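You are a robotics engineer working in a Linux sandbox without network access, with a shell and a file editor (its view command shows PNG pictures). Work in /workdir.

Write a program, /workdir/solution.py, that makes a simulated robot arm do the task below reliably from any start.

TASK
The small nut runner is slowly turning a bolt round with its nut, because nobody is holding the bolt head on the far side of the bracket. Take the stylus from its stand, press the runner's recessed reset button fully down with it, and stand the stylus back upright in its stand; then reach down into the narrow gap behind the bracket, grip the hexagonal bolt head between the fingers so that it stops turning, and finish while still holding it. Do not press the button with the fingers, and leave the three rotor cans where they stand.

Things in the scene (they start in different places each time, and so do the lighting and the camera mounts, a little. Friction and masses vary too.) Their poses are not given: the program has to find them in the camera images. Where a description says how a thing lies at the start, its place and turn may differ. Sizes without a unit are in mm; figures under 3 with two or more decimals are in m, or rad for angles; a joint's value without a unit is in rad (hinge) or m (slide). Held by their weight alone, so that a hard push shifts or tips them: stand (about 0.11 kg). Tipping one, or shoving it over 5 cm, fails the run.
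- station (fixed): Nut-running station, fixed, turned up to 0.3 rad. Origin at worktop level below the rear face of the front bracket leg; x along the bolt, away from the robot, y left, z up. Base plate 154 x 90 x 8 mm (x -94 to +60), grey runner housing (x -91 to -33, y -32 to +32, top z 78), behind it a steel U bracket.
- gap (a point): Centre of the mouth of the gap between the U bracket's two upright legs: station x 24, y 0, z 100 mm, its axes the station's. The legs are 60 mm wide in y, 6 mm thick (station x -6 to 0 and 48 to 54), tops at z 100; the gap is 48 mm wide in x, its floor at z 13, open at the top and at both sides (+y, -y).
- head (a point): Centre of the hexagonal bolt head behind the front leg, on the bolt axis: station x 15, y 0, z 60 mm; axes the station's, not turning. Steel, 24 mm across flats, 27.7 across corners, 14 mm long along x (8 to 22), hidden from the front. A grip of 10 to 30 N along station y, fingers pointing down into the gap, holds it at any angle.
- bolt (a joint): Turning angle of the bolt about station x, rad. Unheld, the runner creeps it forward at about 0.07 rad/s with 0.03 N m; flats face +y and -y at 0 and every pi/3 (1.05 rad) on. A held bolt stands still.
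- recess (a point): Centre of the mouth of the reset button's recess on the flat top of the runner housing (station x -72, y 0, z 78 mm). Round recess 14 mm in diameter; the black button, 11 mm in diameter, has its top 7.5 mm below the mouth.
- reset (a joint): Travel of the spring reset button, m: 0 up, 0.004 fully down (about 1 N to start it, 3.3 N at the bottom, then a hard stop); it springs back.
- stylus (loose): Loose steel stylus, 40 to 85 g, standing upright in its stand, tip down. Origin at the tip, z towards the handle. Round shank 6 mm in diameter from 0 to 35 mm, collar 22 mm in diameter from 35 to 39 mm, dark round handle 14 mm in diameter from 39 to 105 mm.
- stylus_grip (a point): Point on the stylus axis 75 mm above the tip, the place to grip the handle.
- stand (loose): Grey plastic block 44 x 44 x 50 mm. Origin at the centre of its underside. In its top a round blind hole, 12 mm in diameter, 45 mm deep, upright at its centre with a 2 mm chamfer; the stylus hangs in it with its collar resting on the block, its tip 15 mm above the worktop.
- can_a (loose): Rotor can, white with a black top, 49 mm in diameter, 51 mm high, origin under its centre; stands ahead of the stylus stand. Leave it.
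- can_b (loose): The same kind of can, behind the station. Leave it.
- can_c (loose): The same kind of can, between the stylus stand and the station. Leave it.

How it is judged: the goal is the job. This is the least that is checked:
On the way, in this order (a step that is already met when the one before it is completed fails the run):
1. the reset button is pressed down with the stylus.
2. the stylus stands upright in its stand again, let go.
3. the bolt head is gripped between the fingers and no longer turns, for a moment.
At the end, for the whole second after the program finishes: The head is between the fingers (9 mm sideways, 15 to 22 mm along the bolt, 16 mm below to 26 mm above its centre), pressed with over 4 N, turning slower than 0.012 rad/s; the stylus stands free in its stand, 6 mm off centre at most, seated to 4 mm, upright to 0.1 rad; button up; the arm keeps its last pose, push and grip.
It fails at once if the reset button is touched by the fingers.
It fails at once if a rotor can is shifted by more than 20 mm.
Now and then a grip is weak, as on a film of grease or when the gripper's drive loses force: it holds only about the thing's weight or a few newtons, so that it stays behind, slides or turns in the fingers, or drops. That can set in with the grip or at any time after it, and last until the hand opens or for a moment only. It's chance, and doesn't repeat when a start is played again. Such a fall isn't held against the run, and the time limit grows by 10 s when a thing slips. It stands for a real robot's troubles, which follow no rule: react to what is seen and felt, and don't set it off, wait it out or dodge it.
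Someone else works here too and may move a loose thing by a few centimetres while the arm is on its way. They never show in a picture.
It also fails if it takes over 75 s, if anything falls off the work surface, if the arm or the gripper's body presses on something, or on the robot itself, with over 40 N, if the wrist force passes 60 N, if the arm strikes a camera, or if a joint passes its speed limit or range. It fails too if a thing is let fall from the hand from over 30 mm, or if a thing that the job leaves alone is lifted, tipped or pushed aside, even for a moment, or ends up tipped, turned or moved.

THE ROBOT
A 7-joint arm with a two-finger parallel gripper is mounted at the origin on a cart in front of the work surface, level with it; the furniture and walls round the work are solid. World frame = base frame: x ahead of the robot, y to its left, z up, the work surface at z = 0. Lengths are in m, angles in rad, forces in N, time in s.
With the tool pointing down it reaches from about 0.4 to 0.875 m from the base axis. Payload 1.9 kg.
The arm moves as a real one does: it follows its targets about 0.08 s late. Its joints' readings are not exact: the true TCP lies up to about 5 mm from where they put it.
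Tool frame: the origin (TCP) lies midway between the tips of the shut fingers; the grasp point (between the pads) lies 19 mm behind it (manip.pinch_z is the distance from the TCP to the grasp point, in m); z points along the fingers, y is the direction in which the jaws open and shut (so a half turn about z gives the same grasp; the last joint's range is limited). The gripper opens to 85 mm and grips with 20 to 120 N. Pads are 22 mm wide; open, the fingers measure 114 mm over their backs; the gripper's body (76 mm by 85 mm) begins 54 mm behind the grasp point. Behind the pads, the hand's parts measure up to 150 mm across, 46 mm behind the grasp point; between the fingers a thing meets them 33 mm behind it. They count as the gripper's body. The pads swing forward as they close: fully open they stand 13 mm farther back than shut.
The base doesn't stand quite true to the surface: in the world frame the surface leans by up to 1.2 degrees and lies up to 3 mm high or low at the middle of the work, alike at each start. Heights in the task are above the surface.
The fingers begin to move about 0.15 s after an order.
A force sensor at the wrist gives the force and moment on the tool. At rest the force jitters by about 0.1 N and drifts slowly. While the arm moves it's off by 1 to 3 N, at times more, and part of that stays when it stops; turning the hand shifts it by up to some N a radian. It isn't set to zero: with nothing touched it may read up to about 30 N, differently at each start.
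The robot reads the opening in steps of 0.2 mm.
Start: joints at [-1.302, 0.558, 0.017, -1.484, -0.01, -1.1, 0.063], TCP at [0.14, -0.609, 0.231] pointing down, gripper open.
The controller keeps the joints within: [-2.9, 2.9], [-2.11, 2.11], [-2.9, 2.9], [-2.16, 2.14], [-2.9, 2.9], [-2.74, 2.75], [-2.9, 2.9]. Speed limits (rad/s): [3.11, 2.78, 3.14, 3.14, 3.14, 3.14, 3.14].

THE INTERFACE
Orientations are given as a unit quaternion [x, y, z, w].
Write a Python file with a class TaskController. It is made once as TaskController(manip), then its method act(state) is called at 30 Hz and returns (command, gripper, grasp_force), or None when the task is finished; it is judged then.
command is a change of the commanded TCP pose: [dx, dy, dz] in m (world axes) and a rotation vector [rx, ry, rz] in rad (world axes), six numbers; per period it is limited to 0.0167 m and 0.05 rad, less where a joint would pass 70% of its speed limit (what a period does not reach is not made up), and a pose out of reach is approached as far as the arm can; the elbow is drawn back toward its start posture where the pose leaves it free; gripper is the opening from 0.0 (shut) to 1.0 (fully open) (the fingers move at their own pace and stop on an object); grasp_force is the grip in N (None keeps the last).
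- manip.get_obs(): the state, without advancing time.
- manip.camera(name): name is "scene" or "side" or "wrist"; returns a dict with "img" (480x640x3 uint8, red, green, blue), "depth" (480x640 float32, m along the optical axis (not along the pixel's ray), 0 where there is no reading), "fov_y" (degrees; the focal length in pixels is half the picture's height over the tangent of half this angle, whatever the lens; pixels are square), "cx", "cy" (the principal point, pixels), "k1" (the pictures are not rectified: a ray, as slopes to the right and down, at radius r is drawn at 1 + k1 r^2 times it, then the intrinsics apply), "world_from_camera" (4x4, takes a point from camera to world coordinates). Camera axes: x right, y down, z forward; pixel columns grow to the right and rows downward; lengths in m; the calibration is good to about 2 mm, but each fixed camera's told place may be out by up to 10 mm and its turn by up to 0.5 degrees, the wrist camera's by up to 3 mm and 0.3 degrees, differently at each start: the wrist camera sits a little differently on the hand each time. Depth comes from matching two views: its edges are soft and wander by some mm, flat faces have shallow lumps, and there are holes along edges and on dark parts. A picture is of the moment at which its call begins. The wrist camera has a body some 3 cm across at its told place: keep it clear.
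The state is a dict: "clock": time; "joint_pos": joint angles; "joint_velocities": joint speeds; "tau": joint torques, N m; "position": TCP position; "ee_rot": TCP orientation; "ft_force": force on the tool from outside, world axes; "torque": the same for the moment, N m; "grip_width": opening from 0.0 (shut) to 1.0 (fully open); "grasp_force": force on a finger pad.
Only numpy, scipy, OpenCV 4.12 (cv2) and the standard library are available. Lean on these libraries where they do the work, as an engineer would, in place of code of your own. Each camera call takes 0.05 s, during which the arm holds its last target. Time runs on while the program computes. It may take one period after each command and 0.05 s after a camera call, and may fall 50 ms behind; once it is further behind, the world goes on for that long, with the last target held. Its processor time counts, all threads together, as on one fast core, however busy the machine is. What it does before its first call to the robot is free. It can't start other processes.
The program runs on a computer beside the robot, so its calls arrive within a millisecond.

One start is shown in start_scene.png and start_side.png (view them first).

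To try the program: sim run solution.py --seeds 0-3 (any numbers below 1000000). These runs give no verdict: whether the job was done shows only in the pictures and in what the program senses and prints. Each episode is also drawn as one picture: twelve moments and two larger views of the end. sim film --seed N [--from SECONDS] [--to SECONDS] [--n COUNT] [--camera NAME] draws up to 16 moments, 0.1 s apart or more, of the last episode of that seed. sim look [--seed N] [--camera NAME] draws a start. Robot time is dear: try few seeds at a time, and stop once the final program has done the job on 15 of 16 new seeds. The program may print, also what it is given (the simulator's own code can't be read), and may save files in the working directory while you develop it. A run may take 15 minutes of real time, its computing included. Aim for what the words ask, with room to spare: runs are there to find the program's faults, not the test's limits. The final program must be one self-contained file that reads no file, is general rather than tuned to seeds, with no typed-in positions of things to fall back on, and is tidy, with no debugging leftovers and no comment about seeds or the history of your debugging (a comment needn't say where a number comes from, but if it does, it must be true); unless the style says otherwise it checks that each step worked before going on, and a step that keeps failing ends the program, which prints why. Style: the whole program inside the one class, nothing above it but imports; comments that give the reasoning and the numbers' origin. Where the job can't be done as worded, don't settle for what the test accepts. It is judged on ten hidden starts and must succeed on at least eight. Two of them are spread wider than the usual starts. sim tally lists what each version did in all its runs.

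View /workdir/start_scene.png

View /workdir/start_side.png

```bash
cd /workdir; ls -la; sim --help; sim run --help; sim film --help; sim look --help; nproc; python3 -c "import matplotlib; print(matplotlib.__version__)"; python3 --version
```

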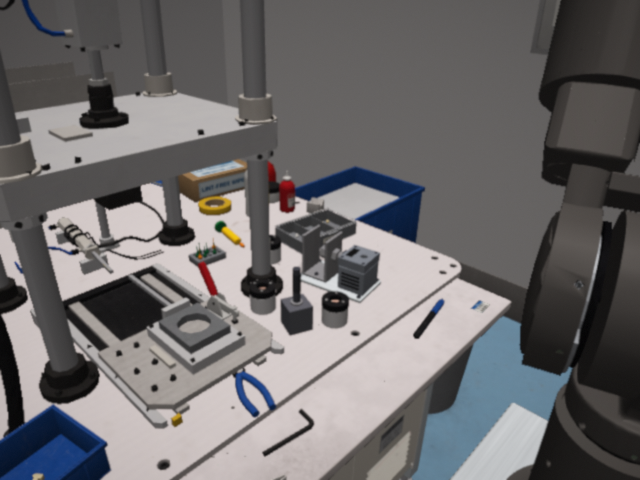

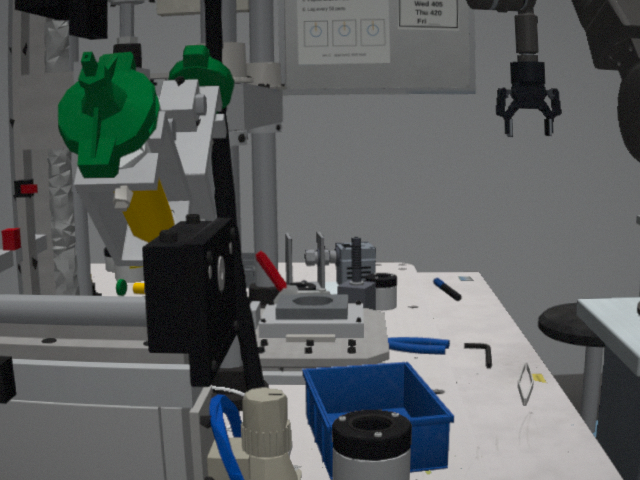

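```text
total 824
drwxr-xr-x  3 agent agent   4096 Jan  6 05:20 .
drwxr-xr-x 23 root  root    4096 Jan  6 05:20 ..
drwxr-xr-x  2 agent agent   4096 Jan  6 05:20 pics
-rw-r--r--  1 agent agent 362127 Jan  1  1970 start_scene.png
-rw-r--r--  1 agent agent 464095 Jan  1  1970 start_side.png
usage: sim [-h] {run,look,film,tally} ...

positional arguments:
  {run,look,film,tally}

options:
  -h, --help            show this help message and exit
usage: sim run [-h] [--seeds SEEDS] [--film] program

positional arguments:
  program

options:
  -h, --help     show this help message and exit
  --seeds SEEDS
  --film
usage: sim film [-h] [--seed SEED] [--from START] [--to STOP] [--n N]
                [--camera CAMERA]

options:
  -h, --help       show this help message and exit
  --seed SEED
  --from START
  --to STOP
  --n N
  --camera CAMERA
usage: sim look [-h] [--seed SEED] [--camera CAMERA]

options:
  -h, --help       show this help message and exit
  --seed SEED
  --camera CAMERA
4
Python 3.13.15
Traceback (most recent call last):
  File "<string>", line 1, in <module>
    import matplotlib; print(matplotlib.__version__)
    ^^^^^^^^^^^^^^^^^
ModuleNotFoundError: No module named 'matplotlib'
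```

```bash
cd /workdir; mkdir -p d; cat > cap.py <<'E'
import numpy as np, pickle, time, os
class TaskController:
    def __init__(s, manip):
        s.m=manip
        print([a for a in dir(manip) if not a.startswith('_')], manip.pinch_z)
    def act(s, st):
        print(st)
        d={n:s.m.camera(n) for n in ('scene','side','wrist')}
        d['st']=st
        for n in ('scene','side','wrist'): print(n,{k:v for k,v in d[n].items() if k not in('img','depth')})
        i=0
        while os.path.exists(f'd/start{i}.pkl'): i+=1
        pickle.dump(d,open(f'd/start{i}.pkl','wb'))
        return None
E
time sim run cap.py --seeds 0-3; ls d pics; sim tally
```

```text
seed 0: ran (1.45 s)
  peaks (forces smoothed over 0.04 s; joint_speed as a share of its limit): {'wrist_N': 0.09, 'joint_speed': 0.0}
  printed:
    ['MotionError', 'camera', 'get_obs', 'pinch_z'] 0.0187
    {'clock': 0.0, 'joint_pos': array([-1.30182378,  0.55884789,  0.01742831, -1.48481963, -0.01020848,
           -1.09965584,  0.06263993]), 'joint_velocities': array([-8.12617905e-04, -3.86957678e-04, -6.62507729e-04, -1.72997957e-04,
            9.02990125e-04,  1.26013060e-03, -2.74286948e-05]), 'tau': array([ 4.39723401e-02, -7.70692599e+01, -2.28909516e+00,  1.50320787e+01,
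           -7.17989462e-01,  8.92109265e-03,  3.89253520e-02]), 'position': array([ 0.13992043, -0.60878699,  0.23042359]), 'ee_rot': array([ 7.82259602e-01, -6.22952034e-01, -6.28969439e-04, -5.32021062e-04]), 'ft_force': array([  4.23907865,   8.24372266, -13.81437254]), 'torque': array([ 0.2821335 , -0.01617734,  0.07350566]), 'grasp_force': 0.0, 'grip_width': 1.0011475409836064}
    scene {'fov_y': 51.46179098637559, 'cx': 320.8754512420542, 'cy': 244.98170162295258, 'k1': -0.059771451380409436, 'world_from_camera': array([[-0.74274205, -0.29929951,  0.59896081, -0.01270083],
           [-0.66907665,  0.36635397, -0.64662293,  0.40527797],
           [-0.02589774, -0.88102473, -0.47236081,  0.54553973],
           [ 0.        ,  0.        ,  0.        ,  1.        ]])}
    side {'fov_y': 33.025671406029815, 'cx': 316.74537990715595, 'cy': 236.19333365998997, 'k1': -0.32596012092839355, 'world_from_camera': array([[-0.99790076, -0.00582785,  0.0644989 ,  0.50770302],
           [-0.06458186,  0.16371174, -0.98439202,  1.09162373],
           [-0.00482234, -0.986491  , -0.16374444,  0.29970843],
           [ 0.        ,  0.        ,  0.        ,  1.        ]])}
    wrist {'fov_y': 49.01040486770378, 'cx': 321.0052937743677, 'cy': 237.48187551317437, 'k1': -0.15142059393966825, 'world_from_camera': array([[-9.74449234e-01, -2.15376623e-01, -6.37306952e-02,
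             1.45145417e-01],
           [-2.24607739e-01,  9.34104395e-01,  2.77489355e-01,
            -6.81125740e-01],
           [-2.33597677e-04,  2.84713697e-01, -9.58612568e-01,
             3.72969687e-01],
           [ 0.00000000e+00,  0.00000000e+00,  0.00000000e+00,
             1.00000000e+00]])}
seed 1: ran (1.45 s)
  peaks (forces smoothed over 0.04 s; joint_speed as a share of its limit): {'wrist_N': 0.09, 'joint_speed': 0.0}
  printed:
    ['MotionError', 'camera', 'get_obs', 'pinch_z'] 0.0187
    {'clock': 0.0, 'joint_pos': array([-1.3017981 ,  0.55887143,  0.0173925 , -1.48484519, -0.01020123,
           -1.09958792,  0.06258918]), 'joint_velocities': array([-6.97377144e-04, -9.42874070e-05,  8.41031819e-04,  5.08760733e-04,
            1.00191357e-03,  6.61941078e-04,  1.98348961e-04]), 'tau': array([ 4.96460382e-02, -7.70270422e+01, -2.26879957e+00,  1.50823342e+01,
           -6.80382469e-01,  2.51356481e-02,  3.82643364e-02]), 'position': array([ 0.13991977, -0.60879165,  0.23040174]), 'ee_rot': array([ 7.82272997e-01, -6.22935226e-01, -6.24808796e-04, -5.21853272e-04]), 'ft_force': array([ 1.25420819, -7.79038247, -3.56037191]), 'torque': array([ 0.02452469, -0.0252524 ,  0.03463464]), 'grasp_force': 0.0, 'grip_width': 1.0011475409836064}
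    scene {'fov_y': 51.46179098637559, 'cx': 320.8754512420542, 'cy': 244.98170162295258, 'k1': -0.059771451380409436, 'world_from_camera': array([[-0.71201129, -0.32676018,  0.62150439,  0.00519277],
           [-0.70211626,  0.34206252, -0.6245206 ,  0.42484241],
           [-0.0085249 , -0.88103406, -0.47297601,  0.54444608],
           [ 0.        ,  0.        ,  0.        ,  1.        ]])}
    side {'fov_y': 33.025671406029815, 'cx': 316.74537990715595, 'cy': 236.19333365998997, 'k1': -0.32596012092839355, 'world_from_camera': array([[-9.98926117e-01, -8.33840554e-03,  4.55750337e-02,
             5.25563961e-01],
           [-4.63312037e-02,  1.83591957e-01, -9.81910084e-01,
             1.09596442e+00],
           [-1.79645145e-04, -9.82967174e-01, -1.83781129e-01,
             3.23310425e-01],
           [ 0.00000000e+00,  0.00000000e+00,  0.00000000e+00,
             1.00000000e+00]])}
    wrist {'fov_y': 49.01040486770378, 'cx': 321.0052937743677, 'cy': 237.48187551317437, 'k1': -0.15142059393966825, 'world_from_camera': array([[-9.74449234e-01, -2.15376623e-01, -6.37306952e-02,
             1.45146629e-01],
           [-2.24607739e-01,  9.34104395e-01,  2.77489355e-01,
            -6.81125561e-01],
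           [-2.33597677e-04,  2.84713697e-01, -9.58612568e-01,
             3.72968976e-01],
           [ 0.00000000e+00,  0.00000000e+00,  0.00000000e+00,
             1.00000000e+00]])}
seed 2: ran (1.45 s)
  peaks (forces smoothed over 0.04 s; joint_speed as a share of its limit): {'wrist_N': 0.09, 'joint_speed': 0.0}
  printed:
    ['MotionError', 'camera', 'get_obs', 'pinch_z'] 0.0187
    {'clock': 0.0, 'joint_pos': array([-1.30176354,  0.55887231,  0.01740902, -1.48482202, -0.01022916,
           -1.09956732,  0.06260629]), 'joint_velocities': array([ 4.66712197e-04,  2.20142912e-04,  4.62433820e-04, -7.47525607e-04,
            9.04628896e-04,  2.59831468e-04, -4.52558532e-05]), 'tau': array([ 4.32107166e-02, -7.70657932e+01, -2.33189726e+00,  1.50316182e+01,
           -7.06423472e-01,  1.17863480e-02, -6.73976783e-03]), 'position': array([ 0.13994783, -0.60880634,  0.23040965]), 'ee_rot': array([ 7.82286700e-01, -6.22918046e-01, -6.11822994e-04, -5.02854631e-04]), 'ft_force': array([ -0.31608477,  -3.02502109, -11.83686513]), 'torque': array([ 0.04832118, -0.17406993,  0.04086308]), 'grasp_force': 0.0, 'grip_width': 1.0011475409836064}
    scene {'fov_y': 51.46179098637559, 'cx': 320.8754512420542, 'cy': 244.98170162295258, 'k1': -0.059771451380409436, 'world_from_camera': array([[-0.72106041, -0.33027047,  0.6090922 , -0.01861463],
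           [-0.69286798,  0.34677356, -0.63220413,  0.40815456],
           [-0.00241871, -0.87787785, -0.47887852,  0.55023676],
           [ 0.        ,  0.        ,  0.        ,  1.        ]])}
    side {'fov_y': 33.025671406029815, 'cx': 316.74537990715595, 'cy': 236.19333365998997, 'k1': -0.32596012092839355, 'world_from_camera': array([[-0.9978498 ,  0.00895857,  0.06492708,  0.53171968],
           [-0.06234814,  0.17573143, -0.98246179,  1.09341813],
           [-0.02021118, -0.98439738, -0.17479502,  0.31903585],
           [ 0.        ,  0.        ,  0.        ,  1.        ]])}
    wrist {'fov_y': 49.01040486770378, 'cx': 321.0052937743677, 'cy': 237.48187551317437, 'k1': -0.15142059393966825, 'world_from_camera': array([[-9.74449234e-01, -2.15376623e-01, -6.37306952e-02,
             1.45144663e-01],
           [-2.24607739e-01,  9.34104395e-01,  2.77489355e-01,
            -6.81125988e-01],
           [-2.33597677e-04,  2.84713697e-01, -9.58612568e-01,
             3.72969799e-01],
           [ 0.00000000e+00,  0.00000000e+00,  0.00000000e+00,
             1.00000000e+00]])}
seed 3: ran (1.45 s)
  peaks (forces smoothed over 0.04 s; joint_speed as a share of its limit): {'wrist_N': 0.09, 'joint_speed': 0.0}
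  printed:
    ['MotionError', 'camera', 'get_obs', 'pinch_z'] 0.0187
    {'clock': 0.0, 'joint_pos': array([-1.30178844,  0.55886769,  0.01738337, -1.48482494, -0.01016667,
           -1.09960145,  0.06261439]), 'joint_velocities': array([ 5.53506362e-05,  3.75677865e-04, -1.65362555e-04, -5.64038148e-04,
            5.22824650e-04, -4.15752677e-04, -1.48026216e-04]), 'tau': array([ 8.60726888e-02, -7.70477648e+01, -2.30985586e+00,  1.49930628e+01,
           -7.07521056e-01,  3.62905619e-02,  4.70753514e-02]), 'position': array([ 0.13993131, -0.60879301,  0.23041011]), 'ee_rot': array([ 7.82260791e-01, -6.22950559e-01, -6.13187468e-04, -5.29440817e-04]), 'ft_force': array([ 3.87022681, -0.05323087,  0.28785424]), 'torque': array([-0.00719349, -0.05548739,  0.0227581 ]), 'grasp_force': 0.0, 'grip_width': 1.0011475409836064}
    scene {'fov_y': 51.46179098637559, 'cx': 320.8754512420542, 'cy': 244.98170162295258, 'k1': -0.059771451380409436, 'world_from_camera': array([[-0.70735421, -0.34385141,  0.61758905, -0.00772778],
           [-0.70659787,  0.32020619, -0.63102095,  0.42068854],
           [ 0.01922161, -0.88274243, -0.46946387,  0.55483839],
           [ 0.        ,  0.        ,  0.        ,  1.        ]])}
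    side {'fov_y': 33.025671406029815, 'cx': 316.74537990715595, 'cy': 236.19333365998997, 'k1': -0.32596012092839355, 'world_from_camera': array([[-0.99641628, -0.04534269,  0.07140478,  0.50734696],
           [-0.07820914,  0.17234494, -0.98192696,  1.09277256],
           [ 0.03221696, -0.98399251, -0.17527351,  0.31659651],
           [ 0.        ,  0.        ,  0.        ,  1.        ]])}
    wrist {'fov_y': 49.01040486770378, 'cx': 321.0052937743677, 'cy': 237.48187551317437, 'k1': -0.15142059393966825, 'world_from_camera': array([[-9.74449234e-01, -2.15376623e-01, -6.37306952e-02,
             1.45145045e-01],
           [-2.24607739e-01,  9.34104395e-01,  2.77489355e-01,
            -6.81126160e-01],
           [-2.33597677e-04,  2.84713697e-01, -9.58612568e-01,
             3.72969023e-01],
           [ 0.00000000e+00,  0.00000000e+00,  0.00000000e+00,
             1.00000000e+00]])}
4 run
d:
start0.pkl
start1.pkl
start2.pkl
start3.pkl

pics:
version 1, cap.py: 4 runs, on seeds 0-3; peak wrist force 0 N, highest fall 0 mm, largest shift of a thing to be left alone 0 mm
The program as it stands hasn't run.

real	0m5.863s
user	0m0.028s
sys	0m0.004s
```

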